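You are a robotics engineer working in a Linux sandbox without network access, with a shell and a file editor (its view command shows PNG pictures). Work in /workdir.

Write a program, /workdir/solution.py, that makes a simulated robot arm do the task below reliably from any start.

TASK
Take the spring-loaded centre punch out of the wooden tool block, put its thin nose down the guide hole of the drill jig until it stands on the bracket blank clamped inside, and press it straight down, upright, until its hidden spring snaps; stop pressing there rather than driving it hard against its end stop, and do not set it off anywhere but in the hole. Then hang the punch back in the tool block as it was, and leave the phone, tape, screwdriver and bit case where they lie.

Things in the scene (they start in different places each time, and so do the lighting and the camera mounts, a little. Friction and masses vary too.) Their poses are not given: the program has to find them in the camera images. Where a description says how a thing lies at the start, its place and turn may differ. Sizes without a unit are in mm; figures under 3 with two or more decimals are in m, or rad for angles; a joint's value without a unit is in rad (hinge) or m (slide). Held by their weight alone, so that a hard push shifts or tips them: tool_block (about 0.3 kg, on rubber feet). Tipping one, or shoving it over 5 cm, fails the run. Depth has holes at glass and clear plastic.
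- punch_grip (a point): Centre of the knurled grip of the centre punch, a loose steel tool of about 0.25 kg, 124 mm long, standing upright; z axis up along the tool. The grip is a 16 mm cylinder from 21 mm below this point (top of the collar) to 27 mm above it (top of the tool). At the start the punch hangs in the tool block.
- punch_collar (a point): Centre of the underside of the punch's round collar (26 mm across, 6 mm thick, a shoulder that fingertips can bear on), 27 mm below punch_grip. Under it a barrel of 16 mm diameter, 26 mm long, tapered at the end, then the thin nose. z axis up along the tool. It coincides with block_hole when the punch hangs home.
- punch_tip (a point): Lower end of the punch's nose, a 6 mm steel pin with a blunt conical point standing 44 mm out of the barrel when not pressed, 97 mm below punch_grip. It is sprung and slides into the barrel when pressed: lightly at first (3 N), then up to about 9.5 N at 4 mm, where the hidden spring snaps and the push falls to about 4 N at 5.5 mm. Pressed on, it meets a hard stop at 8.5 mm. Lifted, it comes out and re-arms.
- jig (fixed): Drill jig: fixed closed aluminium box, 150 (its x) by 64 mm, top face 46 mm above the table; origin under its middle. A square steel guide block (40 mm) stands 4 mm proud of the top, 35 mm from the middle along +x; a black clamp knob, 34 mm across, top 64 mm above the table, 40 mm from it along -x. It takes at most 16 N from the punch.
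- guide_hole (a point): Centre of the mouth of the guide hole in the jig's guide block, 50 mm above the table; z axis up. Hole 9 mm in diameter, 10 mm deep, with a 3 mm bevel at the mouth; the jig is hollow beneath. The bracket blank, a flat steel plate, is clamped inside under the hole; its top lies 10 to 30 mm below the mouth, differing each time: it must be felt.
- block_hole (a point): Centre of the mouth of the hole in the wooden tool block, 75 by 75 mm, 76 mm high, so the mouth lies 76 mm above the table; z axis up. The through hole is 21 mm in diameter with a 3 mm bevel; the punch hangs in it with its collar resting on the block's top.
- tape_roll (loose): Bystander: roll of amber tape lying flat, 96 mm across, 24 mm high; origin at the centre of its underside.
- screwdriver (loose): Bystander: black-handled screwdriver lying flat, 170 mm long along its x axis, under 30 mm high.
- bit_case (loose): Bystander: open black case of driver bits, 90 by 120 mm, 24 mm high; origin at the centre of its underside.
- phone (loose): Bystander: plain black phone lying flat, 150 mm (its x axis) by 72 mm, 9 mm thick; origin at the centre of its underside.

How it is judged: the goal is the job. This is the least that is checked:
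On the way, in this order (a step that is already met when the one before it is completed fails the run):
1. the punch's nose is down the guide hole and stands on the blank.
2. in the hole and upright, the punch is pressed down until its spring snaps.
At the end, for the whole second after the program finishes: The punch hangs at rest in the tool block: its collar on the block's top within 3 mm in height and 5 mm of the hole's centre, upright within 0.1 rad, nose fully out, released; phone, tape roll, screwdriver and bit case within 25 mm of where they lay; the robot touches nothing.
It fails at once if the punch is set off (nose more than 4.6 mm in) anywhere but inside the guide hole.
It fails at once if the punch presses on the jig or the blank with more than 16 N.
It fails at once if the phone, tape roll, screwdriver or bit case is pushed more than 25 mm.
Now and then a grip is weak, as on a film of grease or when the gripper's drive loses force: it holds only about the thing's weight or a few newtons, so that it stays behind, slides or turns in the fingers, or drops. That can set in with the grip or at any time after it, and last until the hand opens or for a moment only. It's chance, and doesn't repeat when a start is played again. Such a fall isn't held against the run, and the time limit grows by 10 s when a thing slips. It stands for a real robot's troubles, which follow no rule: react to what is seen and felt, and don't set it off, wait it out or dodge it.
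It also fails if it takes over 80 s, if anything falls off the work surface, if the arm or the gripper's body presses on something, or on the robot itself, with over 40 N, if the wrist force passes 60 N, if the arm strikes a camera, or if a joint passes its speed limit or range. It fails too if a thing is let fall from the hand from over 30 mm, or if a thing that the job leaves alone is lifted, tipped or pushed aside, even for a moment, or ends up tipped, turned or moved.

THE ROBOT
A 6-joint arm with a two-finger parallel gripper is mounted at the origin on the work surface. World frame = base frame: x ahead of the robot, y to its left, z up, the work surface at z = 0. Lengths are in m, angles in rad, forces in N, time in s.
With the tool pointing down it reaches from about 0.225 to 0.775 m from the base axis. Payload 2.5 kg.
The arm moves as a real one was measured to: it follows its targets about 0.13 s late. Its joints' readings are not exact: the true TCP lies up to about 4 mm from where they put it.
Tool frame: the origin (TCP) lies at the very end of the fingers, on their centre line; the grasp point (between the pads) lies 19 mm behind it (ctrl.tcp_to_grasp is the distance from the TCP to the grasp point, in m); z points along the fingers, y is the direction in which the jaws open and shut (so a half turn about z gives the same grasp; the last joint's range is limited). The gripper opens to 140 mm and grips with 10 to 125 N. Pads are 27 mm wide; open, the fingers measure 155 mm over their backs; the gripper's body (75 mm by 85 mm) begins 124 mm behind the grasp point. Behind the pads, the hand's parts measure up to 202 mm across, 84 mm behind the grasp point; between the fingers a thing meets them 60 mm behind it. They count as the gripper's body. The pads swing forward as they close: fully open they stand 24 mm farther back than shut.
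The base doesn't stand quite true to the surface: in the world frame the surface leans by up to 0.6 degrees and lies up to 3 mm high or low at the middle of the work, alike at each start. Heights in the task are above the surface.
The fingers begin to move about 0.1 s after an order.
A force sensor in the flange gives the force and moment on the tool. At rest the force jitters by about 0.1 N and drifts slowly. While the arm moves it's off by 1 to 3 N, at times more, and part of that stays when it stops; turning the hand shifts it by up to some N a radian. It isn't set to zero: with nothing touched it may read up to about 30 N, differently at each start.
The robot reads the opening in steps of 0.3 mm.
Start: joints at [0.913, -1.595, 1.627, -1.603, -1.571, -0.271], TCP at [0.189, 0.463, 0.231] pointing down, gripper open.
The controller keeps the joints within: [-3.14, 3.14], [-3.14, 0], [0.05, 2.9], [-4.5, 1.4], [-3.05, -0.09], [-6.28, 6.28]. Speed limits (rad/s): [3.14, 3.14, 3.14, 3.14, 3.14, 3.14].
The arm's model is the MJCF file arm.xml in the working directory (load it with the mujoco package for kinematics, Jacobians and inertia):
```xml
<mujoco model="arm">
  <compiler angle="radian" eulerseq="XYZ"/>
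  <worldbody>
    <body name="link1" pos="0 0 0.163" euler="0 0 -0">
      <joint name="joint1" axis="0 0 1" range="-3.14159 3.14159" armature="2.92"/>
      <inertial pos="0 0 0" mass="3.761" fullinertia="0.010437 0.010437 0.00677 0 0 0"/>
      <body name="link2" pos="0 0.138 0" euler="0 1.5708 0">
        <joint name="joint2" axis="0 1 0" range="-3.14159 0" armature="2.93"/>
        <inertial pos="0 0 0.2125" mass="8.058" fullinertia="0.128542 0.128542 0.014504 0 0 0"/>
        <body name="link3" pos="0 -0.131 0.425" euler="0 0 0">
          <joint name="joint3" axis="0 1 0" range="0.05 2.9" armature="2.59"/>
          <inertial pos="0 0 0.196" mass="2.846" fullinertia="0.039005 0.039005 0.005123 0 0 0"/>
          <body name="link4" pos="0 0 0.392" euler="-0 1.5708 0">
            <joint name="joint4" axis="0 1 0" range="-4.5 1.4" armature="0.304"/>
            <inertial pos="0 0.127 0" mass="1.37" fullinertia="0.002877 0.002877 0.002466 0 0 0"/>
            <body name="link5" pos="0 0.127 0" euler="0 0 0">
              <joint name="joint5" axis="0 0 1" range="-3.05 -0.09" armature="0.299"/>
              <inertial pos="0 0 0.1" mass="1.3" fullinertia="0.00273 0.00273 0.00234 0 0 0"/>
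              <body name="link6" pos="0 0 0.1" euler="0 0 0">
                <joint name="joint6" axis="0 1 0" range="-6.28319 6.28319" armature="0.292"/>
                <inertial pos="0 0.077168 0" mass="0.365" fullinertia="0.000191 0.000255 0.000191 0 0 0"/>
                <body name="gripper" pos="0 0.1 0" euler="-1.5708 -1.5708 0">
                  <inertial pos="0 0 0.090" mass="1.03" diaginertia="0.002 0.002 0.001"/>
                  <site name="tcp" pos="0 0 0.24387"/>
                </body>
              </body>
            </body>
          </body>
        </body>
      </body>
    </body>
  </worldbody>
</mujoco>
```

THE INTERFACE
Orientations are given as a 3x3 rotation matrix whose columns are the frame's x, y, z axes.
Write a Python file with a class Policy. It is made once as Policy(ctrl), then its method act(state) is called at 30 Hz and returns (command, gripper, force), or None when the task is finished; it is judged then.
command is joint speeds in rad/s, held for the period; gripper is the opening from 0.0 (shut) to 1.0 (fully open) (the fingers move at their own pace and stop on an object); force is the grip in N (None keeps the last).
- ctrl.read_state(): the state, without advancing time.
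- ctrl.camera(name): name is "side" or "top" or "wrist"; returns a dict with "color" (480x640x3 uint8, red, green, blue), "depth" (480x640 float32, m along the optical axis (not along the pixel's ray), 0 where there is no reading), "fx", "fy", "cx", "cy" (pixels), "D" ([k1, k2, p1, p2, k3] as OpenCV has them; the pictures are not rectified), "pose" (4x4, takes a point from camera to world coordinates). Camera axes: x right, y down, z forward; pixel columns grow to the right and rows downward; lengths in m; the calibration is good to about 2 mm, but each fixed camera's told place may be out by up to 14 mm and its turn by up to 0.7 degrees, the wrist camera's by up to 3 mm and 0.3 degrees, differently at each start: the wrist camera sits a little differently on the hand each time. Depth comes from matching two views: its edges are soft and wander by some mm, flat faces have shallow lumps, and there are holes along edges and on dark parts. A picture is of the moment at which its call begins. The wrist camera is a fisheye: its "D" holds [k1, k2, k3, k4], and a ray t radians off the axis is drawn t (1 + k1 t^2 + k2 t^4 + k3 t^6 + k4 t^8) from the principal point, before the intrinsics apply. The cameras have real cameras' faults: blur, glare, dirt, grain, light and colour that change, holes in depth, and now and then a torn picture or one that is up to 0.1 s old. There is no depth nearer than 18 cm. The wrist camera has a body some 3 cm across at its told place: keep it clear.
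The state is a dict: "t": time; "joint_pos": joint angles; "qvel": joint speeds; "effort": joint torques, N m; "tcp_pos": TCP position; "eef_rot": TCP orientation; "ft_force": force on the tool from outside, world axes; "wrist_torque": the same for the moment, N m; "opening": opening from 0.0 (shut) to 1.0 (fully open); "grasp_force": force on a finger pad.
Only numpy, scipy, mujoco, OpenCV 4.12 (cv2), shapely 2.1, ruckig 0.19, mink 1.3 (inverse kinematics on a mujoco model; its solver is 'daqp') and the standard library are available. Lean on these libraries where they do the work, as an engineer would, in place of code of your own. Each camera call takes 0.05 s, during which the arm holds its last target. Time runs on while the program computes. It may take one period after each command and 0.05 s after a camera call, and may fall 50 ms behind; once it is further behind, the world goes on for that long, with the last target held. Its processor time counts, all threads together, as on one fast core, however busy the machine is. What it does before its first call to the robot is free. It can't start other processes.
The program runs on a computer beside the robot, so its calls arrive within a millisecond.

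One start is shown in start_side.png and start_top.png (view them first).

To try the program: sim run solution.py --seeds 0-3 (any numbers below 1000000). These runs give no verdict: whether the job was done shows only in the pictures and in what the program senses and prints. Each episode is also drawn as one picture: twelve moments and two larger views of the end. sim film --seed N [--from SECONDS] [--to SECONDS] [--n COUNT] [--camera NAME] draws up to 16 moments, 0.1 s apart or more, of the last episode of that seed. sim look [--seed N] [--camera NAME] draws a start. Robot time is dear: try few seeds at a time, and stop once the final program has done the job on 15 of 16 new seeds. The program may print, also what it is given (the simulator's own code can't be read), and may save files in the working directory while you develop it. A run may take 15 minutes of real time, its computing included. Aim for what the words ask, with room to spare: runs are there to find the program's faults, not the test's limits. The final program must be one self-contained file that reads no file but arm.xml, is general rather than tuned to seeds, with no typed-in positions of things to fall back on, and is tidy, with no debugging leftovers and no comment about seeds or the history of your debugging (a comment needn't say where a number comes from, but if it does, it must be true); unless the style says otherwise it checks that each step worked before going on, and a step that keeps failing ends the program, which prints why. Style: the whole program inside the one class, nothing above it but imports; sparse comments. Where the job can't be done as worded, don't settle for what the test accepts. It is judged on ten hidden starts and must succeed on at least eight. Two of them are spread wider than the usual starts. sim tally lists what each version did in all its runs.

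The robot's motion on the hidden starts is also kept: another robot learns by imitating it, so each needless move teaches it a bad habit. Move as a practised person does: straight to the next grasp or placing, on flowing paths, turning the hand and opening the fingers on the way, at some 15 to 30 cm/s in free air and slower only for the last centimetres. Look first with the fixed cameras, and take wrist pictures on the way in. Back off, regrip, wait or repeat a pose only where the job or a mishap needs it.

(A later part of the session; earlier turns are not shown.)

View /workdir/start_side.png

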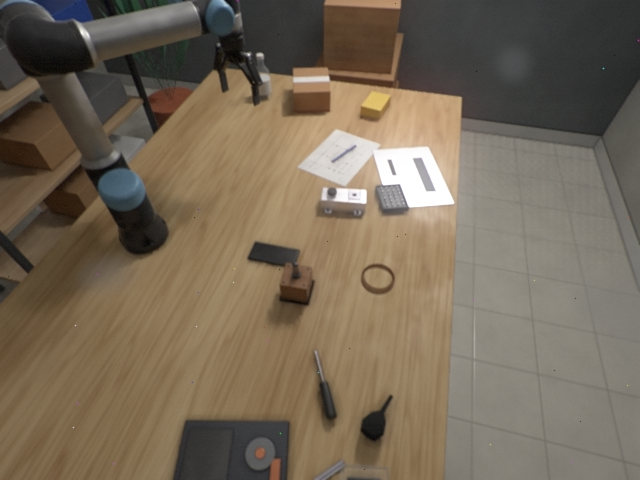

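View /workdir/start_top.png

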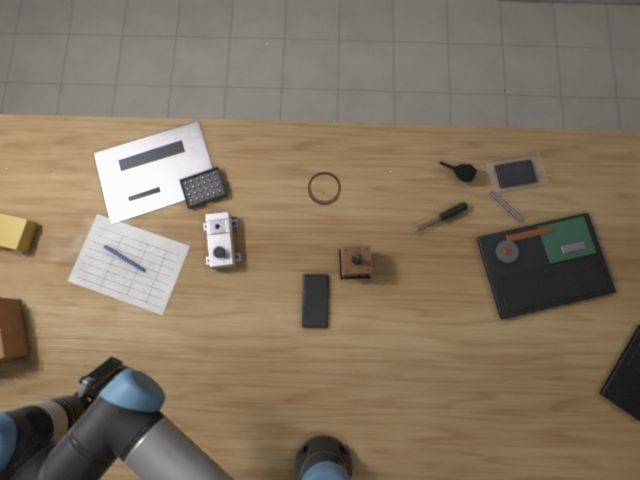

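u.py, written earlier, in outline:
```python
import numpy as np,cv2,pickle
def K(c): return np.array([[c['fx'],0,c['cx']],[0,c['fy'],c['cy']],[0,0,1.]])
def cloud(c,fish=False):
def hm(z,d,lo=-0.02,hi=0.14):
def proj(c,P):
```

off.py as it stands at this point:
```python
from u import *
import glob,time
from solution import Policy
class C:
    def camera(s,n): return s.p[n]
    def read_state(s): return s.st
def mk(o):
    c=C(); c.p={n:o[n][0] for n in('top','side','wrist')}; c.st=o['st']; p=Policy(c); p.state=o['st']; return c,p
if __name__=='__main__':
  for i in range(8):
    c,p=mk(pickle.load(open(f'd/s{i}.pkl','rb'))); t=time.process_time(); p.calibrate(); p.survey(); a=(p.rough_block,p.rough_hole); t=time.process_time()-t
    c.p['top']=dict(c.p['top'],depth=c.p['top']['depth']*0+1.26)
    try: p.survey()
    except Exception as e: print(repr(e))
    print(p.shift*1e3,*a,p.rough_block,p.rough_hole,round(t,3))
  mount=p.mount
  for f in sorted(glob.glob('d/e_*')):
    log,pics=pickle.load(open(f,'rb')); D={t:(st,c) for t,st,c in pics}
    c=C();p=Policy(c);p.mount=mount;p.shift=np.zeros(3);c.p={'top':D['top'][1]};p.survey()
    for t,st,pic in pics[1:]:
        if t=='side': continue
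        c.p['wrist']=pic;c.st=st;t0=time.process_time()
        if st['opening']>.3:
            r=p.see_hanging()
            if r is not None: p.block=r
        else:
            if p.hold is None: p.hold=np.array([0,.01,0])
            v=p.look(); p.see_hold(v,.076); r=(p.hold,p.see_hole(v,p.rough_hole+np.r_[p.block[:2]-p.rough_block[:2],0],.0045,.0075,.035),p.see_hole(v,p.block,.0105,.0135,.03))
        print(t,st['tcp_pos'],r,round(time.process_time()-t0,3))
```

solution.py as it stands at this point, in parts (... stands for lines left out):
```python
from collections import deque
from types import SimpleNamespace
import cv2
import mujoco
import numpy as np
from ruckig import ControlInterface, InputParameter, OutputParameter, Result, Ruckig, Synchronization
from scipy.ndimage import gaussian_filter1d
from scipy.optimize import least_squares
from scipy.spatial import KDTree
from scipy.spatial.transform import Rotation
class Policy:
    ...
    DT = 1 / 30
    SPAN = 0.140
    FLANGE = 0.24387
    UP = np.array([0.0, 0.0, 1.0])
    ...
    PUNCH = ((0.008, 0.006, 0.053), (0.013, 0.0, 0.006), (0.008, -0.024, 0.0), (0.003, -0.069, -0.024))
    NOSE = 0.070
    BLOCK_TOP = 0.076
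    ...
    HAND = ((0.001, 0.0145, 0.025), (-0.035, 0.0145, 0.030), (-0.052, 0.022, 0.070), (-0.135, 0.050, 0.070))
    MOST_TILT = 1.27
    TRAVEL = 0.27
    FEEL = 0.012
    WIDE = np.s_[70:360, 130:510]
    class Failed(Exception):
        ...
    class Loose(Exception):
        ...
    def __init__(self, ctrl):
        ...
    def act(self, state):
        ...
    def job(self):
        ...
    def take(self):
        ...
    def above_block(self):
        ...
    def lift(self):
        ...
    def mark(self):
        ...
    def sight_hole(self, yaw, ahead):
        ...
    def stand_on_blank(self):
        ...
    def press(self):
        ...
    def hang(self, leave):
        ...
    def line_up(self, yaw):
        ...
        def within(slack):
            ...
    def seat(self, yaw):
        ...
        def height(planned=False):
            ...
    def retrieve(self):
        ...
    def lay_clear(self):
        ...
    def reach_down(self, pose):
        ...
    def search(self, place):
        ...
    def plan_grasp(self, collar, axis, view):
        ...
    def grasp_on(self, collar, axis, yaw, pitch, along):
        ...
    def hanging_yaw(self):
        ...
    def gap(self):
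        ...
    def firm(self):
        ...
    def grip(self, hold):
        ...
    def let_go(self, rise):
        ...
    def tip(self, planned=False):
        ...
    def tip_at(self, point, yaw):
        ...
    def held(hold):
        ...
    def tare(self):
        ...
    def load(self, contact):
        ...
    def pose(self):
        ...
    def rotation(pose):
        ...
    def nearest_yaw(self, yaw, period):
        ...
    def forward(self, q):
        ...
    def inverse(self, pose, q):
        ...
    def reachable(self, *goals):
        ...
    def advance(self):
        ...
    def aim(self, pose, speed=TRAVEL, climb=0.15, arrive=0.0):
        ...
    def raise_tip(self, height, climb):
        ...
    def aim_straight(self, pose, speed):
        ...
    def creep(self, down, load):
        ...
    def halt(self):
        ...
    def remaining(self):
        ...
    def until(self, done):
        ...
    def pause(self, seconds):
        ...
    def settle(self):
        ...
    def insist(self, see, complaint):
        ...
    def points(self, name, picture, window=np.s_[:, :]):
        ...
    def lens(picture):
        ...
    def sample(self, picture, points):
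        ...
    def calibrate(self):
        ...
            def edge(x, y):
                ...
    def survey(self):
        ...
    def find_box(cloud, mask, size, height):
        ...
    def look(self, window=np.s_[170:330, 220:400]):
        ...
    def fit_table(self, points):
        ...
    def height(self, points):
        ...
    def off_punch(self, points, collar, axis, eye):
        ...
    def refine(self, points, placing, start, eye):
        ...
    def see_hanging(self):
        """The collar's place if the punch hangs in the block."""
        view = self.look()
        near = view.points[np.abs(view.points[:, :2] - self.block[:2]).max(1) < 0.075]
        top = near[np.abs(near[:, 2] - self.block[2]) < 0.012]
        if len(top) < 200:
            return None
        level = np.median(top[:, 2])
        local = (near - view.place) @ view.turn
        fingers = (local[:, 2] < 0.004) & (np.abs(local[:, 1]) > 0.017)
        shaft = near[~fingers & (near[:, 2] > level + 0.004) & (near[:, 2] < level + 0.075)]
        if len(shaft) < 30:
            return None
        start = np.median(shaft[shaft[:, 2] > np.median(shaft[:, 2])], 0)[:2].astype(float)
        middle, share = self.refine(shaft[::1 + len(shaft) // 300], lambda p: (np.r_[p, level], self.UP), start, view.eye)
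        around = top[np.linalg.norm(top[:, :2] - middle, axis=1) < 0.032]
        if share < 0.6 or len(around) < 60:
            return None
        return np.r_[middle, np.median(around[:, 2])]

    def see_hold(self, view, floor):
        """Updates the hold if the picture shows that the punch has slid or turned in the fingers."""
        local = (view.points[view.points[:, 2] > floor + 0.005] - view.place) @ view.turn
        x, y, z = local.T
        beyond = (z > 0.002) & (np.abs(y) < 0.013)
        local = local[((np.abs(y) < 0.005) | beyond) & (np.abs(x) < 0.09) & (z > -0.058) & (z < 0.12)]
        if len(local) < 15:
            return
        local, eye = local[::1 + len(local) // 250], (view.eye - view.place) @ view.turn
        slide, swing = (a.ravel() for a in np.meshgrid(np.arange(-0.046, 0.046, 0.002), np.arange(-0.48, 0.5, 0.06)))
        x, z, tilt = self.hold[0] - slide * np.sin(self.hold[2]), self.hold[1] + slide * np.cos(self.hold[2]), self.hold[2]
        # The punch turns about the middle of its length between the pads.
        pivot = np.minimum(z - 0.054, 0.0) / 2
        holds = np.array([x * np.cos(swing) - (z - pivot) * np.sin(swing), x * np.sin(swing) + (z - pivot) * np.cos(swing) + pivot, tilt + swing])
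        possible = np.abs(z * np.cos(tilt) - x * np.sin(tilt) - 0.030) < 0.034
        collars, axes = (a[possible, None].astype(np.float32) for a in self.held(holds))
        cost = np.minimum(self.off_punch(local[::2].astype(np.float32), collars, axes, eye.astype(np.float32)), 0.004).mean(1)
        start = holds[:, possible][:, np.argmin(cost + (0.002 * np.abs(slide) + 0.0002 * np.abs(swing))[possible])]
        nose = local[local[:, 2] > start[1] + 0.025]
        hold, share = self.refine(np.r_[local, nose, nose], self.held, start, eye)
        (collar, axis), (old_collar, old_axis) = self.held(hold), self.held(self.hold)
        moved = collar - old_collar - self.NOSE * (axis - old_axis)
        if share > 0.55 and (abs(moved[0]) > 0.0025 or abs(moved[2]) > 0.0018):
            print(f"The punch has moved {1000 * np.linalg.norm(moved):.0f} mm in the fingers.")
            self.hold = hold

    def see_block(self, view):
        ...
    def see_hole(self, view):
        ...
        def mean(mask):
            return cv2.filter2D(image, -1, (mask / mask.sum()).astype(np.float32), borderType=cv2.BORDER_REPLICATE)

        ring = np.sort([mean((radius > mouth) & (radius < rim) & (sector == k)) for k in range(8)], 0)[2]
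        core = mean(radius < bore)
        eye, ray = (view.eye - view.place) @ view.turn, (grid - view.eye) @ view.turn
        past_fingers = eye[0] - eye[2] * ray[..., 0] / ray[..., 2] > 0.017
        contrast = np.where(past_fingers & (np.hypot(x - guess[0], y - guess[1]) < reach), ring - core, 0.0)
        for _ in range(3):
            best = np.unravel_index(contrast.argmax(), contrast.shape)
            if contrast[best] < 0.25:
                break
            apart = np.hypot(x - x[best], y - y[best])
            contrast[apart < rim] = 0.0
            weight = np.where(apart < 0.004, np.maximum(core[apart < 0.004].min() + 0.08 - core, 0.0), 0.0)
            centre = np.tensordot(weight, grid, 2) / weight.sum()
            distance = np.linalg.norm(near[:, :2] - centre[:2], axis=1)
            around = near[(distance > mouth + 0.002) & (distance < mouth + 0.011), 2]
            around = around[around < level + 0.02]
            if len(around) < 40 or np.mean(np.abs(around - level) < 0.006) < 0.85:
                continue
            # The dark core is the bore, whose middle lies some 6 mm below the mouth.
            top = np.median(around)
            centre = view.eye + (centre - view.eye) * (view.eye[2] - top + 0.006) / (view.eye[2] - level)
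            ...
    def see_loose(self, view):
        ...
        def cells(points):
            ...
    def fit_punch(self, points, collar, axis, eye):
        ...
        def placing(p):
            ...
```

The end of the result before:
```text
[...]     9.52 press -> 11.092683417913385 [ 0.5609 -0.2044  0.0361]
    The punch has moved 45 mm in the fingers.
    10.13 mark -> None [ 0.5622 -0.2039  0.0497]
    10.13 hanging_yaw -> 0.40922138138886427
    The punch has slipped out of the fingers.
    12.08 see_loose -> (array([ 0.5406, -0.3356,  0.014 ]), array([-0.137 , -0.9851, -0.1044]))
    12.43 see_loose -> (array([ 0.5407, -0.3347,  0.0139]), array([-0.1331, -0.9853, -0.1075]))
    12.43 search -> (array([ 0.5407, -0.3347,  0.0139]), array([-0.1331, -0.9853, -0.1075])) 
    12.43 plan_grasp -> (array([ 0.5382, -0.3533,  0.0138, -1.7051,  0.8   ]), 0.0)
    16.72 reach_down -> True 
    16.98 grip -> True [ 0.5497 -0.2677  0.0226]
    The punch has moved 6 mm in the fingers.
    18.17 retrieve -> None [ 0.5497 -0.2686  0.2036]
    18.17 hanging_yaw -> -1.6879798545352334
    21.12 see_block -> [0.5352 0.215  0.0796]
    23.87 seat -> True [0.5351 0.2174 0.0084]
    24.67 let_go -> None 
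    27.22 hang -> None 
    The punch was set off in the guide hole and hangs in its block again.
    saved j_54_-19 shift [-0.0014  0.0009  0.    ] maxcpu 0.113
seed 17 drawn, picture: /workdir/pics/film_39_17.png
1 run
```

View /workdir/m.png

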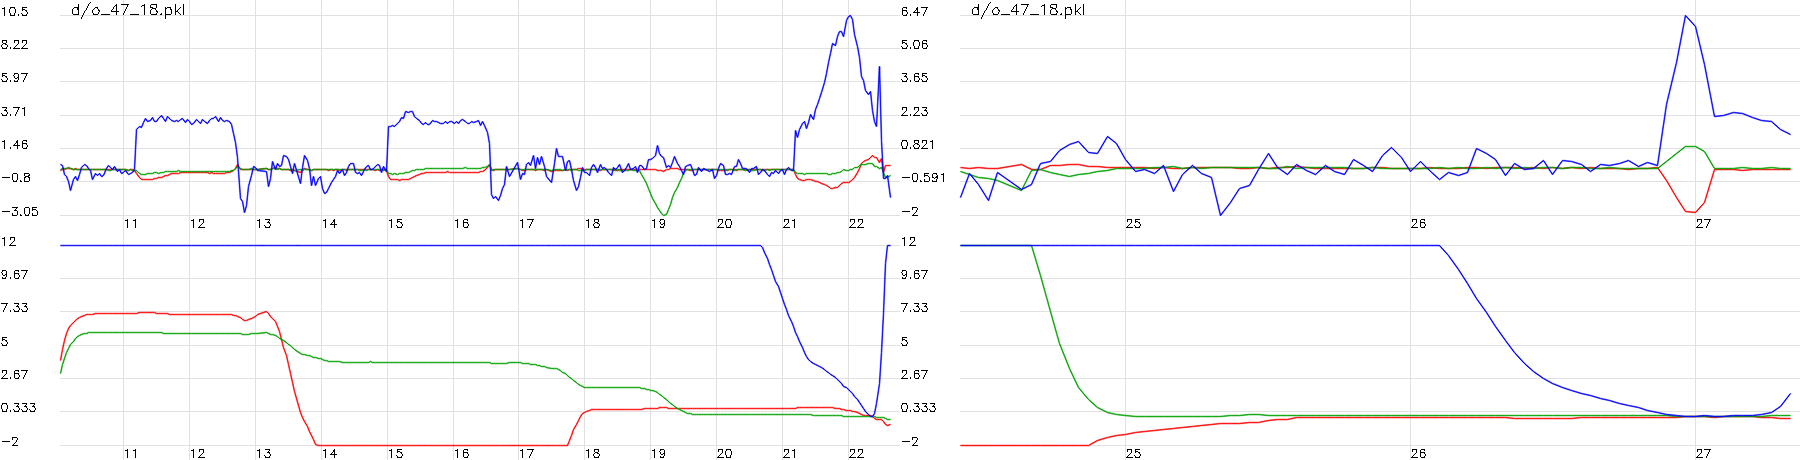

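```bash
cd /workdir; cat > mg.py <<'E'
import re,sys,glob,io,contextlib
from u import *
from off import C
src=open('solution.py').read()
src=src.replace("            if contrast[best] < 0.25:","            self.dbg.append(round(float(contrast[best]),2))\n            if contrast[best] < 0.25:").replace("            top = np.median(around)\n","            top = np.median(around); self.dbg+=[len(around),round(float(contrast.max()),2)]\n")
src=src.replace("        if share < 0.6 or","        self.dbg+=[len(shaft),round(float(share),2)]\n        if share < 0.6 or").replace("        if share > 0.55 and","        self.dbg+=[len(local),round(float(share),2),round(float(moved[0])*1e3,1),round(float(moved[2])*1e3,1)]\n        if share > 0.55 and")
ns={}; exec(src,ns)
for f in sorted(glob.glob('d/[%s]_*'%sys.argv[1])):
    D=pickle.load(open(f,'rb')); c=C(); p=ns['Policy'](c); p.mount=D['mount']; p.shift=D['shift']; c.st=None; A,B,H=[],[],[]
    for P in D['pics']:
        if P['n']!='wrist' or P['block'] is None: continue
        c.p={'wrist':P['p']}; p.block=P['block']; p.hole=P['hole']; p.dbg=[]
        if P['hold'] is None:
            if P['phase'] in('take','hang'): p.see_hanging(); A.append(p.dbg)
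            continue
        v=p.look(); p.hold=P['hold']
        with contextlib.redirect_stdout(io.StringIO()): p.see_hold(v,.064 if P['phase']=='mark' else .077)
        B.append(p.dbg); p.dbg=[]
        if P['phase']=='mark': p.see_hole(v); H.append(p.dbg)
    print(f,'\n hang',A,'\n hold',B,'\n hole',H)
E
python mg.py nos
```

```bash
cd /workdir; sed -n 1,480p solution.py
```

```text
d/n_42_-11.pkl 
 hang [[240, 0.88], [454, 0.91], [343, 0.87]] 
 hold [[148, 0.87, 0.1, 0.3], [161, 0.98, 1.0, 0.2], [185, 0.92, 0.5, 0.5], [189, 0.96, 0.7, 0.3], [173, 0.94, 1.4, 0.5]] 
 hole [[1.23, 259, 0.13], [1.51, 256, 0.17], [1.5, 222, 0.16]]
d/n_46_17.pkl 
 hang [[115, 0.86], [392, 0.94], [313, 0.89]] 
 hold [[158, 0.89, 1.2, 0.2], [163, 0.9, 0.9, 0.2], [179, 0.84, 1.0, 0.3], [116, 0.94, 1.1, -4.8], [161, 0.85, -0.1, 0.5]] 
 hole [[1.59, 192, 0.66], [1.61, 236, 0.29], [1.53, 215, 0.26]]
d/n_48_14.pkl 
 hang [[217, 0.93], [365, 0.95], [448, 0.98], [462, 0.97], [453, 0.96], [280, 0.92]] 
 hold [[168, 0.81, 1.2, 0.6], [180, 0.97, 1.2, 0.5], [139, 0.98, 0.8, 0.5], [148, 0.92, 0.7, 0.8], [175, 0.94, 1.0, 0.4], [182, 0.91, 1.5, 0.6]] 
 hole [[1.84, 203, 0.24], [1.83, 254, 0.2], [1.65, 236, 0.16]]
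d/n_53_-23.pkl 
 hang [[252, 0.89], [411, 0.96], [313, 0.9]] 
 hold [[158, 0.76, 1.1, 0.6], [146, 0.93, 1.6, 0.6], [153, 0.93, 1.7, 0.5], [158, 0.85, 1.2, 0.3], [168, 0.84, 1.3, 0.8]] 
 hole [[1.57, 256, 0.16], [1.86, 262, 0.18], [1.91, 232, 0.19]]
d/n_54_-19.pkl 
 hang [[166, 0.8], [320, 0.95], [307, 0.92]] 
 hold [[156, 0.84, 1.7, 0.6], [159, 0.84, 1.5, 0.9], [133, 0.86, 1.4, 0.5], [151, 0.9, 1.4, 0.4], [146, 0.84, 1.6, 0.6]] 
 hole [[1.9, 256, 0.18], [1.8, 259, 0.18], [1.74, 227, 0.22]]
d/n_56_-26.pkl 
 hang [[228, 0.86], [445, 0.96], [287, 0.93]] 
 hold [[177, 0.89, 0.5, 0.3], [163, 0.77, 0.9, 0.7], [160, 0.92, 0.9, 0.5], [143, 0.94, 1.0, 0.8], [175, 0.84, 1.1, 0.2]] 
 hole [[1.88, 262, 0.21], [1.98, 284, 0.24], [1.88, 222, 0.28]]
d/n_60_15.pkl 
 hang [[182, 0.89], [445, 0.88], [299, 0.94]] 
 hold [[158, 0.91, 0.7, 0.2], [145, 0.98, 0.6, 0.6], [143, 0.93, 0.2, 0.5], [178, 0.92, 0.4, 0.4], [156, 0.84, 0.0, 0.1]] 
 hole [[1.52, 255, 0.19], [1.58, 258, 0.16], [1.58, 239, 0.16]]
d/n_65_27.pkl 
 hang [[217, 0.85], [375, 0.95], [310, 0.92]] 
 hold [[191, 0.92, 0.6, 0.2], [191, 0.93, 1.3, 0.5], [184, 0.93, 0.7, 0.1], [179, 0.9, 0.3, 0.2], [194, 0.87, 0.5, 0.5]] 
 hole [[1.58, 261, 0.2], [1.68, 271, 0.2], [1.67, 224, 0.15]]
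d/o_47_18.pkl 
 hang [[177, 0.89], [421, 0.9], [190, 0.91], [397, 0.91], [273, 0.92]] 
 hold [[151, 0.84, 0.9, 0.4], [161, 0.93, 1.4, 0.4], [135, 0.89, 0.8, 3.1], [122, 0.84, -0.6, -0.4], [141, 0.93, -0.9, -0.1], [113, 0.88, -0.5, 0.3], [138, 0.97, -0.3, -0.2], [152, 0.89, -0.7, 0.1], [151, 0.88, -1.0, -0.3], [123, 0.9, -1.0, -0.3], [122, 0.85, -0.3, 0.2]] 
 hole [[1.76, 188, 0.66], [1.71, 225, 0.7], [1.73, 205, 0.84], [1.63, 206, 0.85], [1.75, 239, 0.38], [1.75, 271, 0.51], [1.64, 268, 0.46], [1.66, 264, 0.45], [1.75, 229, 0.38]]
d/s_53_29.pkl 
 hang [[177, 0.86], [404, 0.98], [265, 0.92]] 
 hold [[148, 0.95, 0.8, 0.4], [141, 0.84, 2.6, 22.4], [153, 0.75, -0.3, -0.4], [156, 0.83, -0.0, -0.1], [142, 0.86, -0.6, -0.0]] 
 hole [[1.62, 165, 0.45], [1.64, 245, 0.54], [1.52, 220, 0.44]]
d/s_71_9.pkl 
 hang [[155, 0.88], [412, 0.95], [255, 0.9]] 
 hold [[175, 0.91, 0.9, 0.5], [133, 0.84, 0.8, 22.7], [167, 0.83, -0.3, -0.3], [158, 0.78, 0.1, -0.1], [127, 0.83, -0.2, -0.1]] 
 hole [[0.99, 260, 0.16], [0.97, 263, 0.18], [0.95, 214, 0.19]]
```

```text
from collections import deque
from types import SimpleNamespace

import cv2
import mujoco
import numpy as np
from ruckig import ControlInterface, InputParameter, OutputParameter, Result, Ruckig, Synchronization
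from scipy.ndimage import gaussian_filter1d
from scipy.optimize import least_squares
from scipy.spatial import KDTree
from scipy.spatial.transform import Rotation


class Policy:
    """Takes the centre punch from its block, fires it in the jig's guide hole and hangs it back.

    A hand pose is (x, y, z, yaw, pitch). The punch is placed by the centre of its collar's
    underside and its upward axis; `hold` is that point's (x, z) in the tool frame and the
    axis's tilt between the pads.
    """

    DT = 1 / 30
    SPAN = 0.140
    FLANGE = 0.24387
    UP = np.array([0.0, 0.0, 1.0])
    # Radius, lower end and upper end of the grip, collar, barrel and nose.
    PUNCH = ((0.008, 0.006, 0.053), (0.013, 0.0, 0.006), (0.008, -0.024, 0.0), (0.003, -0.069, -0.024))
    NOSE = 0.070
    BLOCK_TOP = 0.076
    # Boxes round the part-open hand: where each ends along the fingers, and its half sizes.
    HAND = ((0.001, 0.0145, 0.025), (-0.035, 0.0145, 0.030), (-0.052, 0.022, 0.070), (-0.135, 0.050, 0.070))
    MOST_TILT = 1.27
    TRAVEL = 0.27
    FEEL = 0.012
    WIDE = np.s_[70:360, 130:510]

    class Failed(Exception):
        pass

    class Loose(Exception):
        pass

    def __init__(self, ctrl):
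        self.ctrl = ctrl
        self.model = mujoco.MjModel.from_xml_path("arm.xml")
        self.data = mujoco.MjData(self.model)
        self.otg, self.plan, self.step = Ruckig(5, self.DT), InputParameter(5), OutputParameter(5)
        timed, free = Synchronization.Time, Synchronization.No
        self.plan.per_dof_synchronization = [timed, timed, free, timed, timed]
        self.plan.max_acceleration = [0.7, 0.7, 0.8, 2.5, 2.0]
        self.plan.max_jerk = [5.0, 5.0, 7.0, 15.0, 12.0]
        self.script = None
        self.rays = {}
        self.wrenches = deque(maxlen=8)
        self.opening, self.force = self.SPAN, 50.0
        self.hold, self.grip_at = None, 0.009
        self.fired = self.unsure = False

    def act(self, state):
        self.state = state
        self.wrenches.append(np.r_[state["ft_force"], state["wrist_torque"]])
        if self.script is None:
            self.q = np.array(state["joint_pos"], float)
            place, turn = self.forward(self.q)
            self.plan.current_position = [*place, np.arctan2(turn[1, 0], turn[0, 0]), 0.0]
            self.aim(self.pose)
            self.script = self.job()
        try:
            if self.hold is not None and self.gap < 0.005:
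                self.hold = None
                self.script.throw(self.Loose("The punch has slipped out of the fingers."))
            else:
                next(self.script)
            return self.advance(), self.opening / self.SPAN, self.force
        except StopIteration:
            return None
        except self.Failed as reason:
            print(f"Giving up: {reason}.")
            return None

    # The job

    def job(self):
        self.calibrate()
        self.survey()
        lost, misses = False, 0
        for _ in range(8):
            try:
                if lost:
                    yield from self.retrieve()
                elif (yield from self.take()):
                    yield from self.mark()
                    misses += not self.fired
                over = self.fired or misses == 2
                if self.hold is not None:
                    yield from self.hang(leave=over)
                lost = False
                if over:
                    break
            except self.Loose as news:
                print(news)
                self.unsure = lost = True
        else:
            raise self.Failed("the punch keeps getting away")
        yield from self.settle()
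        if not self.fired:
            raise self.Failed("the punch could not be set off in the guide hole")
        print("The punch was set off in the guide hole and hangs in its block again.")

    def take(self):
        """Grips the hanging punch and lifts it clear; false if the grip proves unsound."""
        yaw = self.pose[3]
        if np.linalg.norm(self.pose[:2] - self.block[:2]) > 0.02 or abs(self.pose[4]) > 0.1:
            above = self.above_block()
            yaw, self.opening = above[3], 0.056
            self.aim(above, climb=0.06)
            yield from self.until(lambda: self.remaining() < 0.025 and abs(self.pose[4]) < 0.1 and abs(self.pose[3] - yaw) < 0.2)
        collar = yield from self.insist(self.see_hanging, "the punch is not to be seen in its block")
        if self.hole is None:
            # The fixed camera is out by about as much at the jig as at the block.
            error = collar - self.block
            self.hole, self.scene = self.rough_hole + error, self.scene + error * [1, 1, 0]
        self.block, self.unsure = collar, False
        self.aim(np.r_[collar + self.grip_at * self.UP, yaw, 0.0])
        yield from self.until(lambda: self.pose[2] < collar[2] + 0.018)
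        closer = self.see_hanging()
        if closer is None or np.linalg.norm(closer - collar) > 0.0035:
            yield from self.settle()
            closer = yield from self.insist(self.see_hanging, "the punch is not to be seen in its block")
        self.block = closer
        self.aim(np.r_[self.block + self.grip_at * self.UP, yaw, 0.0])
        self.opening = 0.030
        yield from self.until(lambda: self.arrived)
        if (yield from self.grip([0.0, self.grip_at, 0.0])):
            return (yield from self.lift())
        if self.gap > 0.020:
            self.grip_at += 0.003  # The fingertips caught the collar.
        yield from self.let_go(0.0)
        return False

    def above_block(self):
        yaw = self.nearest_yaw(np.arctan2(self.block[1], self.block[0]), 2 * np.pi)
        return np.r_[self.block + 0.090 * self.UP, yaw, 0.0]

    def lift(self):
        """Draws the punch straight up out of the block; false if it slid, turned or is weakly held."""
        before, top = self.hold.copy(), self.block[2]
        self.raise_tip(top + 0.036, 0.2)
        yield from self.until(lambda: self.tip(planned=True)[2] > top + 0.026)
        self.see_hold(self.look(), top)
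        return bool(np.all(np.abs(self.hold - before) < [0.005, 0.005, 0.08])) and self.firm()

    def mark(self):
        """Carries the punch to the jig, stands it on the blank and sets it off."""
        yaw = self.pose[3]
        ahead = np.array([np.cos(yaw), np.sin(yaw), 0.0])
        # The fingers hide what lies behind the nose, so the hole is kept just ahead of it.
        self.aim(self.tip_at(self.hole - 0.008 * ahead + 0.060 * self.UP, yaw), climb=0.05)
        yield from self.until(lambda: self.remaining() < 0.02 and (self.hole - self.tip()) @ ahead > -0.004)
        for nudge in ((0, 0), (0, 0), (0.004, 0), (-0.004, 0), (0, 0.004), (0, -0.004)):
            if not (yield from self.sight_hole(yaw, ahead)):
                return
            mouth = self.hole + nudge[0] * ahead + nudge[1] * np.cross(self.UP, ahead)
            yield from self.until(lambda: abs(self.pose[4] + self.hold[2]) < 0.02)
            self.aim(self.tip_at(mouth + 0.010 * self.UP, yaw), climb=0.08, arrive=-self.FEEL)
            yield from self.until(lambda: self.arrived)
            peak, before = 0.0, self.hold[1]
            if (yield from self.stand_on_blank()):
                peak = yield from self.press()
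            # A slip in the fingers lets the force collapse too, but short of the spring's peak.
            self.fired = peak > 9.0
            self.raise_tip(mouth[2] + 0.060, 0.2)
            yield from self.until(lambda: self.tip(planned=True)[2] > mouth[2] + 0.050)
            self.see_hold(self.look(), self.hole[2])
            self.fired = self.fired or (peak > 0 and self.hold[1] > before - 0.001)
            if self.fired or self.state["t"] > 60:
                return
            print("The punch did not go off; trying again.")

    def sight_hole(self, yaw, ahead):
        """Locates the guide hole while closing in; true once two pictures agree."""
        last = None
        for back in (0.025, 0.04, 0.01, 0.025, 0.04, 0.01):
            view = self.look()
            self.see_hold(view, self.hole[2] + 0.014)
            seen = self.see_hole(view)
            if seen is None:
                self.aim(self.tip_at(self.hole - back * ahead + 0.060 * self.UP, yaw))
                yield from self.until(lambda: self.arrived)
                continue
            self.hole = seen
            self.aim(self.tip_at(seen + 0.026 * self.UP, yaw), climb=0.08)
            if last is not None and np.linalg.norm(seen - last) < 0.003:
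                return True
            last = seen
            yield
            yield from self.until(lambda: self.remaining() < 0.005 and self.tip(planned=True)[2] < seen[2] + 0.037)
        print("The guide hole is not to be seen.")
        return False

    def stand_on_blank(self):
        """Lowers the nose too gently to set it off, yielding sideways; true if it stops well inside."""
        resting = 0
        for tick in range(270):
            depth = self.hole[2] - self.tip()[2]
            if tick < 12 or (depth < -0.003 and self.load(self.tip())[2] < 1.5):
                self.tare()
            load = self.load(self.tip())
            resting = resting + 1 if load[2] > 2.0 else max(resting - 2, 0)
            if resting >= 7 and depth > 0.007 and np.hypot(*load[:2]) < 1.5:
                return True
            if resting >= 40 or depth > 0.040 + self.hold[1]:
                break
            self.creep(self.FEEL * np.clip((3.3 - load[2]) / 2.0, -1.5, 1.0), load)
            yield
        return False

    def press(self):
        """Pushes down until the force peaks and collapses; returns the peak, or 0 if it never does."""
        peak, tense_at = 0.0, self.tip()[2]
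        for _ in range(360):
            height, load = self.tip()[2], self.load(self.tip())
            peak = max(peak, load[2])
            if load[2] > peak - 1.5:
                tense_at = height
            collapsed = load[2] < peak - 2.5
            if peak > 7.5 and tense_at - height > (0.0008 if collapsed else 0.0018):
                return peak if collapsed else 0.0
            if load[2] > 13.0 or self.hole[2] - height > 0.036 + self.hold[1]:
                break
            self.creep(0.005, load)
            yield
        return 0.0

    def hang(self, leave):
        """Carries the punch over the block, lowers it until the collar seats and lets go."""
        yaw = self.hanging_yaw()
        for _ in range(3):
            yield from self.line_up(yaw)
            if (yield from self.seat(yaw)):
                break
            print("The collar did not seat; lining up again.")
            self.unsure = True
        else:
            raise self.Failed("the punch will not go down into its block")
        slanted = abs(self.pose[4]) > 0.1
        yield from self.let_go(0.080 if leave or slanted else 0.0)
        if slanted:
            self.aim(self.above_block())
            yield from self.until(lambda: self.arrived)
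        if self.see_hanging() is None:
            yield from self.settle()
            if self.see_hanging() is None:
                raise self.Loose("The punch does not hang in the block.")

    def line_up(self, yaw):
        """Brings the punch upright over the block's hole."""
        def within(slack):
            error = self.tip_at(self.block, yaw) - self.pose
            return np.linalg.norm(error[:2]) < slack and np.abs(error[3:]).max() < 3 * slack

        if within(0.003) and not self.unsure:
            return
        self.raise_tip(max(self.block[2] + 0.045, self.tip(planned=True)[2]), 0.15)
        yield from self.until(lambda: self.tip(planned=True)[2] > self.block[2] + 0.010)
        self.aim(self.tip_at(self.block + 0.045 * self.UP, yaw), climb=0.1)
        yield from self.until(lambda: within(0.012))
        if self.unsure:
            yield from self.settle()
            self.see_block(self.look(self.WIDE))
        self.see_hold(self.look(), self.block[2])
        self.aim(self.tip_at(self.block + 0.012 * self.UP, yaw))
        yield from self.until(lambda: within(0.002))

    def seat(self, yaw):
        """Lowers the barrel into the block, yielding sideways; true once the collar takes the weight."""
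        def height(planned=False):
            return self.tip(planned)[2] + self.NOSE - self.block[2]

        self.aim(self.tip_at(self.block + (0.029 - self.NOSE) * self.UP, yaw), arrive=-0.03)
        self.tare()
        yield from self.until(lambda: self.arrived or self.load(self.tip())[2] > 6.0)
        resting = 0
        for tick in range(250):
            load = self.load(self.tip() + (self.NOSE - np.clip(height(), 0.0, 0.026)) * self.UP)
            if tick < 10 and load[2] < 4.0:
                self.tare()
                load[:] = 0.0
            if load[2] > 4.0 and self.plan.current_velocity[2] < -0.01:
                self.halt()
            resting = resting + 1 if load[2] > 2.0 else max(resting - 1, 0)
            if load[2] > 2.0 and height() < 0.003:
                return True
            if resting > 30 or height() < -0.003 - self.hold[1]:
                break
            speed = 0.005 if resting else np.clip(7.0 * (height(planned=True) - 0.0015), 0.005, 0.03)
            self.creep(speed * np.clip((4.0 - load[2]) / 2.0, -1.0, 1.0), load)
            yield
        self.halt()
        self.see_hold(self.look(), self.block[2])
        return abs(height()) < 0.004

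    def retrieve(self):
        """Finds the loose punch and, unless it hangs home, picks it up ready to be hung."""
        place, self.opening = self.state["tcp_pos"].copy(), 0.056
        self.aim(np.r_[self.pose[:2], max(self.pose[2], self.block[2] + 0.1), self.pose[3:]], climb=0.2)
        yield from self.until(lambda: self.pose[2] > self.block[2] + 0.09)
        if np.linalg.norm(place[:2] - self.block[:2]) < 0.04:
            yield from self.settle()
            if self.see_hanging() is not None:
                return
        collar, axis, view = yield from self.search(place)
        if np.linalg.norm(collar - self.block) < 0.008 and axis[2] > np.cos(0.1):
            return
        pose, along = self.plan_grasp(collar, axis, view)
        ready = pose - np.r_[0.07 * self.rotation(pose)[:, 2], 0, 0]
        self.opening, self.force = 0.032, 70.0
        self.aim(np.r_[ready[:2], max(ready[2], 0.15), ready[3:]])
        yield from self.until(lambda: self.remaining() < 0.02 and np.abs(self.pose[3:] - pose[3:]).max() < 0.1)
        self.aim(ready, climb=0.2)
        yield from self.until(lambda: self.arrived)
        view = self.look()
        near = view.points[self.off_punch(view.points, collar, axis, view.eye) < 0.007]
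        near = near[self.height(near) > 0.005]
        if len(near) < 40:
            raise self.Loose("The punch has rolled away.")
        collar, axis = self.fit_punch(near, collar, axis, view.eye)
        pose, hold = self.grasp_on(collar, axis, pose[3], pose[4], along)
        if not ((yield from self.reach_down(pose)) and (yield from self.grip(hold))):
            yield from self.let_go(0.08)
            raise self.Loose("The punch could not be gripped.")
        if axis[2] > 0.7:
            self.aim_straight(pose + np.r_[0.04 * axis, 0, 0], 0.06)
            yield from self.until(lambda: self.arrived)
        self.aim(np.r_[self.pose[:2], self.block[2] + 0.130, self.pose[3:]], climb=0.2)
        yield from self.until(lambda: self.pose[2] > self.block[2] + (0.120 if abs(hold[2]) < self.MOST_TILT else 0.040))
        if abs(hold[2]) >= self.MOST_TILT:
            yield from self.lay_clear()
            raise self.Loose("The punch was moved to where it can be gripped at a slant.")
        self.see_hold(self.look(), self.block[2])

    def lay_clear(self):
        """Lays the punch, held crosswise, on the nearest empty patch of table."""
        if not len(self.empty):
            raise self.Failed("there is no room to lay the punch down")
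        spot = self.empty[np.linalg.norm(self.empty[:, :2] - self.pose[:2], axis=1).argmin()]
        pose = np.r_[spot, self.nearest_yaw(np.arctan2(spot[1], spot[0]) + np.pi / 2, np.pi), self.pose[4]]
        collar, axis = (self.rotation(pose) @ part for part in self.held(self.hold))
        lowest = min(collar[2] - 0.013, collar[2] + 0.054 * axis[2] - 0.008, collar[2] - self.NOSE * axis[2], -0.005)
        pose[2] += 0.002 - self.height(spot) - lowest
        self.aim(pose + [0, 0, 0.11, 0, 0])
        yield from self.until(lambda: self.remaining() < 0.01 and abs(self.pose[3] - pose[3]) < 0.1)
        self.aim(pose + [0, 0, 0.03, 0, 0])
        yield from self.until(lambda: self.arrived)
        yield from self.reach_down(pose)
        yield from self.let_go(0.08)

    def reach_down(self, pose):
        """Goes straight to `pose`; false if something is in the way."""
        self.tare()
        self.aim_straight(pose - np.r_[0.008 * self.rotation(pose)[:, 2], 0, 0], 0.07)
        yield from self.until(lambda: np.linalg.norm(pose[:3] - self.pose[:3]) < 0.014 or self.load(pose[:3])[2] > 8.0)
        self.aim_straight(pose, 0.015)
        yield from self.until(lambda: self.arrived or self.load(pose[:3])[2] > 8.0)
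        return self.arrived

    def search(self, place):
        """Looks round `place` until the punch is seen lying still."""
        for spot, back in ((place, 0.06), (place, 0.2), (self.block, 0.06), (self.hole, 0.06), ((self.block + self.hole) / 2, 0.25)):
            bearing = np.arctan2(spot[1], spot[0])
            reach = np.clip(np.hypot(*spot[:2]) - back, 0.32, 0.72)
            self.aim([reach * np.cos(bearing), reach * np.sin(bearing), 0.2, self.nearest_yaw(bearing, 2 * np.pi), 0.0])
            yield from self.settle()
            last, blank = None, 0
            for _ in range(20):
                view = self.look(self.WIDE)
                found = self.see_loose(view)
                if found is None:
                    blank += 1
                    if blank == 2:
                        break
                elif last is not None and np.abs(np.r_[found[0] - last[0], 0.03 * (found[1] - last[1])]).max() < 0.002:
                    return *found, view
                last = found
                yield from self.pause(0.3)
        raise self.Failed("the punch was lost and is nowhere to be seen")

    def plan_grasp(self, collar, axis, view):
        """The reachable grasp most nearly along the punch that touches nothing else."""
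        others = view.points[np.abs(self.height(view.points) - 0.05) < 0.044]
        others = others[(np.abs(others - collar).max(1) < 0.25) & (self.off_punch(others, collar, axis, view.eye) > 0.006)]
        lean, heading = np.arccos(axis[2]), np.arctan2(axis[1], axis[0])
        nearest = self.nearest_yaw(heading, np.pi)
        options = [(slant, along) for slant in (0.8, 0.65, 0.5, 0.0) for along in (0.0, 0.012)] + [(0.0, -0.038)]
        for slant, along in options:
            for yaw in (nearest, self.nearest_yaw(nearest + np.pi, 2 * np.pi)):
                pitch = np.sign(np.cos(yaw - heading)) * min(slant, lean)
                pose, _ = self.grasp_on(collar, axis, yaw, pitch, along)
                x, y, z = ((others - pose[:3]) @ self.rotation(pose)).T
                struck = sum(((z < end) & (abs(x) < width) & (abs(y) < span)).sum() for end, width, span in self.HAND)
                if struck < 8 and self.reachable(np.r_[pose[:2], 0.21, pose[3:]], pose):
                    return pose, along
        raise self.Failed("the punch lies where the fingers cannot get at it")

    def grasp_on(self, collar, axis, yaw, pitch, along):
        """Hand pose and hold that put the pads on the punch, clear of the collar and the table."""
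        if axis[2] < 0.98:
            yaw += (np.arctan2(axis[1], axis[0]) - yaw + np.pi / 2) % np.pi - np.pi / 2
        turn = self.rotation([0, 0, 0, yaw, pitch])
        own = axis @ turn
        tilt = np.arctan2(own[0], -own[2])
        deeper = turn[:, 2] - own[2] * axis
        place = collar + (self.grip_at + 0.0135 * abs(np.sin(tilt)) + along) * axis + (0.007 if pitch else 0.0035) * deeper
        place[2] += max(0.0, 0.003 + 0.0135 * abs(np.sin(pitch)) - self.height(place))
        local = (collar - place) @ turn
        return np.r_[place, yaw, pitch], [local[0], local[2], tilt]

    def hanging_yaw(self):
        for turn in (0.0, 0.5, -0.5, 1.0, -1.0, 1.5, -1.5, 2.2, -2.2, 3.0):
            yaw = self.pose[3] + turn
            high, low = (self.tip_at(self.block + height * self.UP, yaw) for height in (0.06, -self.NOSE))
            if abs(self.hold[2]) < 0.1 or self.reachable(high, low):
                return yaw
        raise self.Failed("the block cannot be reached with the punch held as it is")

    # Fingers

    @property
    def gap(self):
        return self.state["opening"] * self.SPAN

    def firm(self):
        return self.state["grasp_force"] > 0.6 * self.force

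    def grip(self, hold):
        self.opening = 0.0
        firm = 0
        for _ in range(30):
            yield
            firm = firm + 1 if self.firm() else 0
            if firm >= 3:
                break
        if firm < 3 or not 0.007 < self.gap < 0.019:
            print("The grip is not sound; gripping again.")
            return False
        self.hold = np.array(hold)
        return True

    def let_go(self, rise):
        self.hold, self.opening, self.force = None, 0.056, 50.0
        self.halt()
        for _ in range(30):
            yield
            if self.gap > (0.028 if rise else 0.044):
                break
        height = self.pose[2] + rise
        self.aim(np.r_[self.pose[:2], height, self.pose[3:]], climb=0.2)
        yield from self.until(lambda: self.pose[2] > height - 0.008)

    def tip(self, planned=False):
        if planned:
            place, turn = self.pose[:3], self.rotation(self.pose)
        else:
            place, turn = self.state["tcp_pos"], self.state["eef_rot"]
        collar, axis = self.held(self.hold)
        return place + turn @ (collar - self.NOSE * axis)

    def tip_at(self, point, yaw):
        """Hand pose that holds the punch upright with its tip at `point`."""
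        pose = np.r_[point, yaw, -self.hold[2]]
        collar, axis = self.held(self.hold)
        pose[:3] -= self.rotation(pose) @ (collar - self.NOSE * axis)
        return pose

    @staticmethod
    def held(hold):
        x, z, tilt = hold
        return np.stack([x, 0 * x, z], -1), np.stack([np.sin(tilt), 0 * x, -np.cos(tilt)], -1)

    # Force
```

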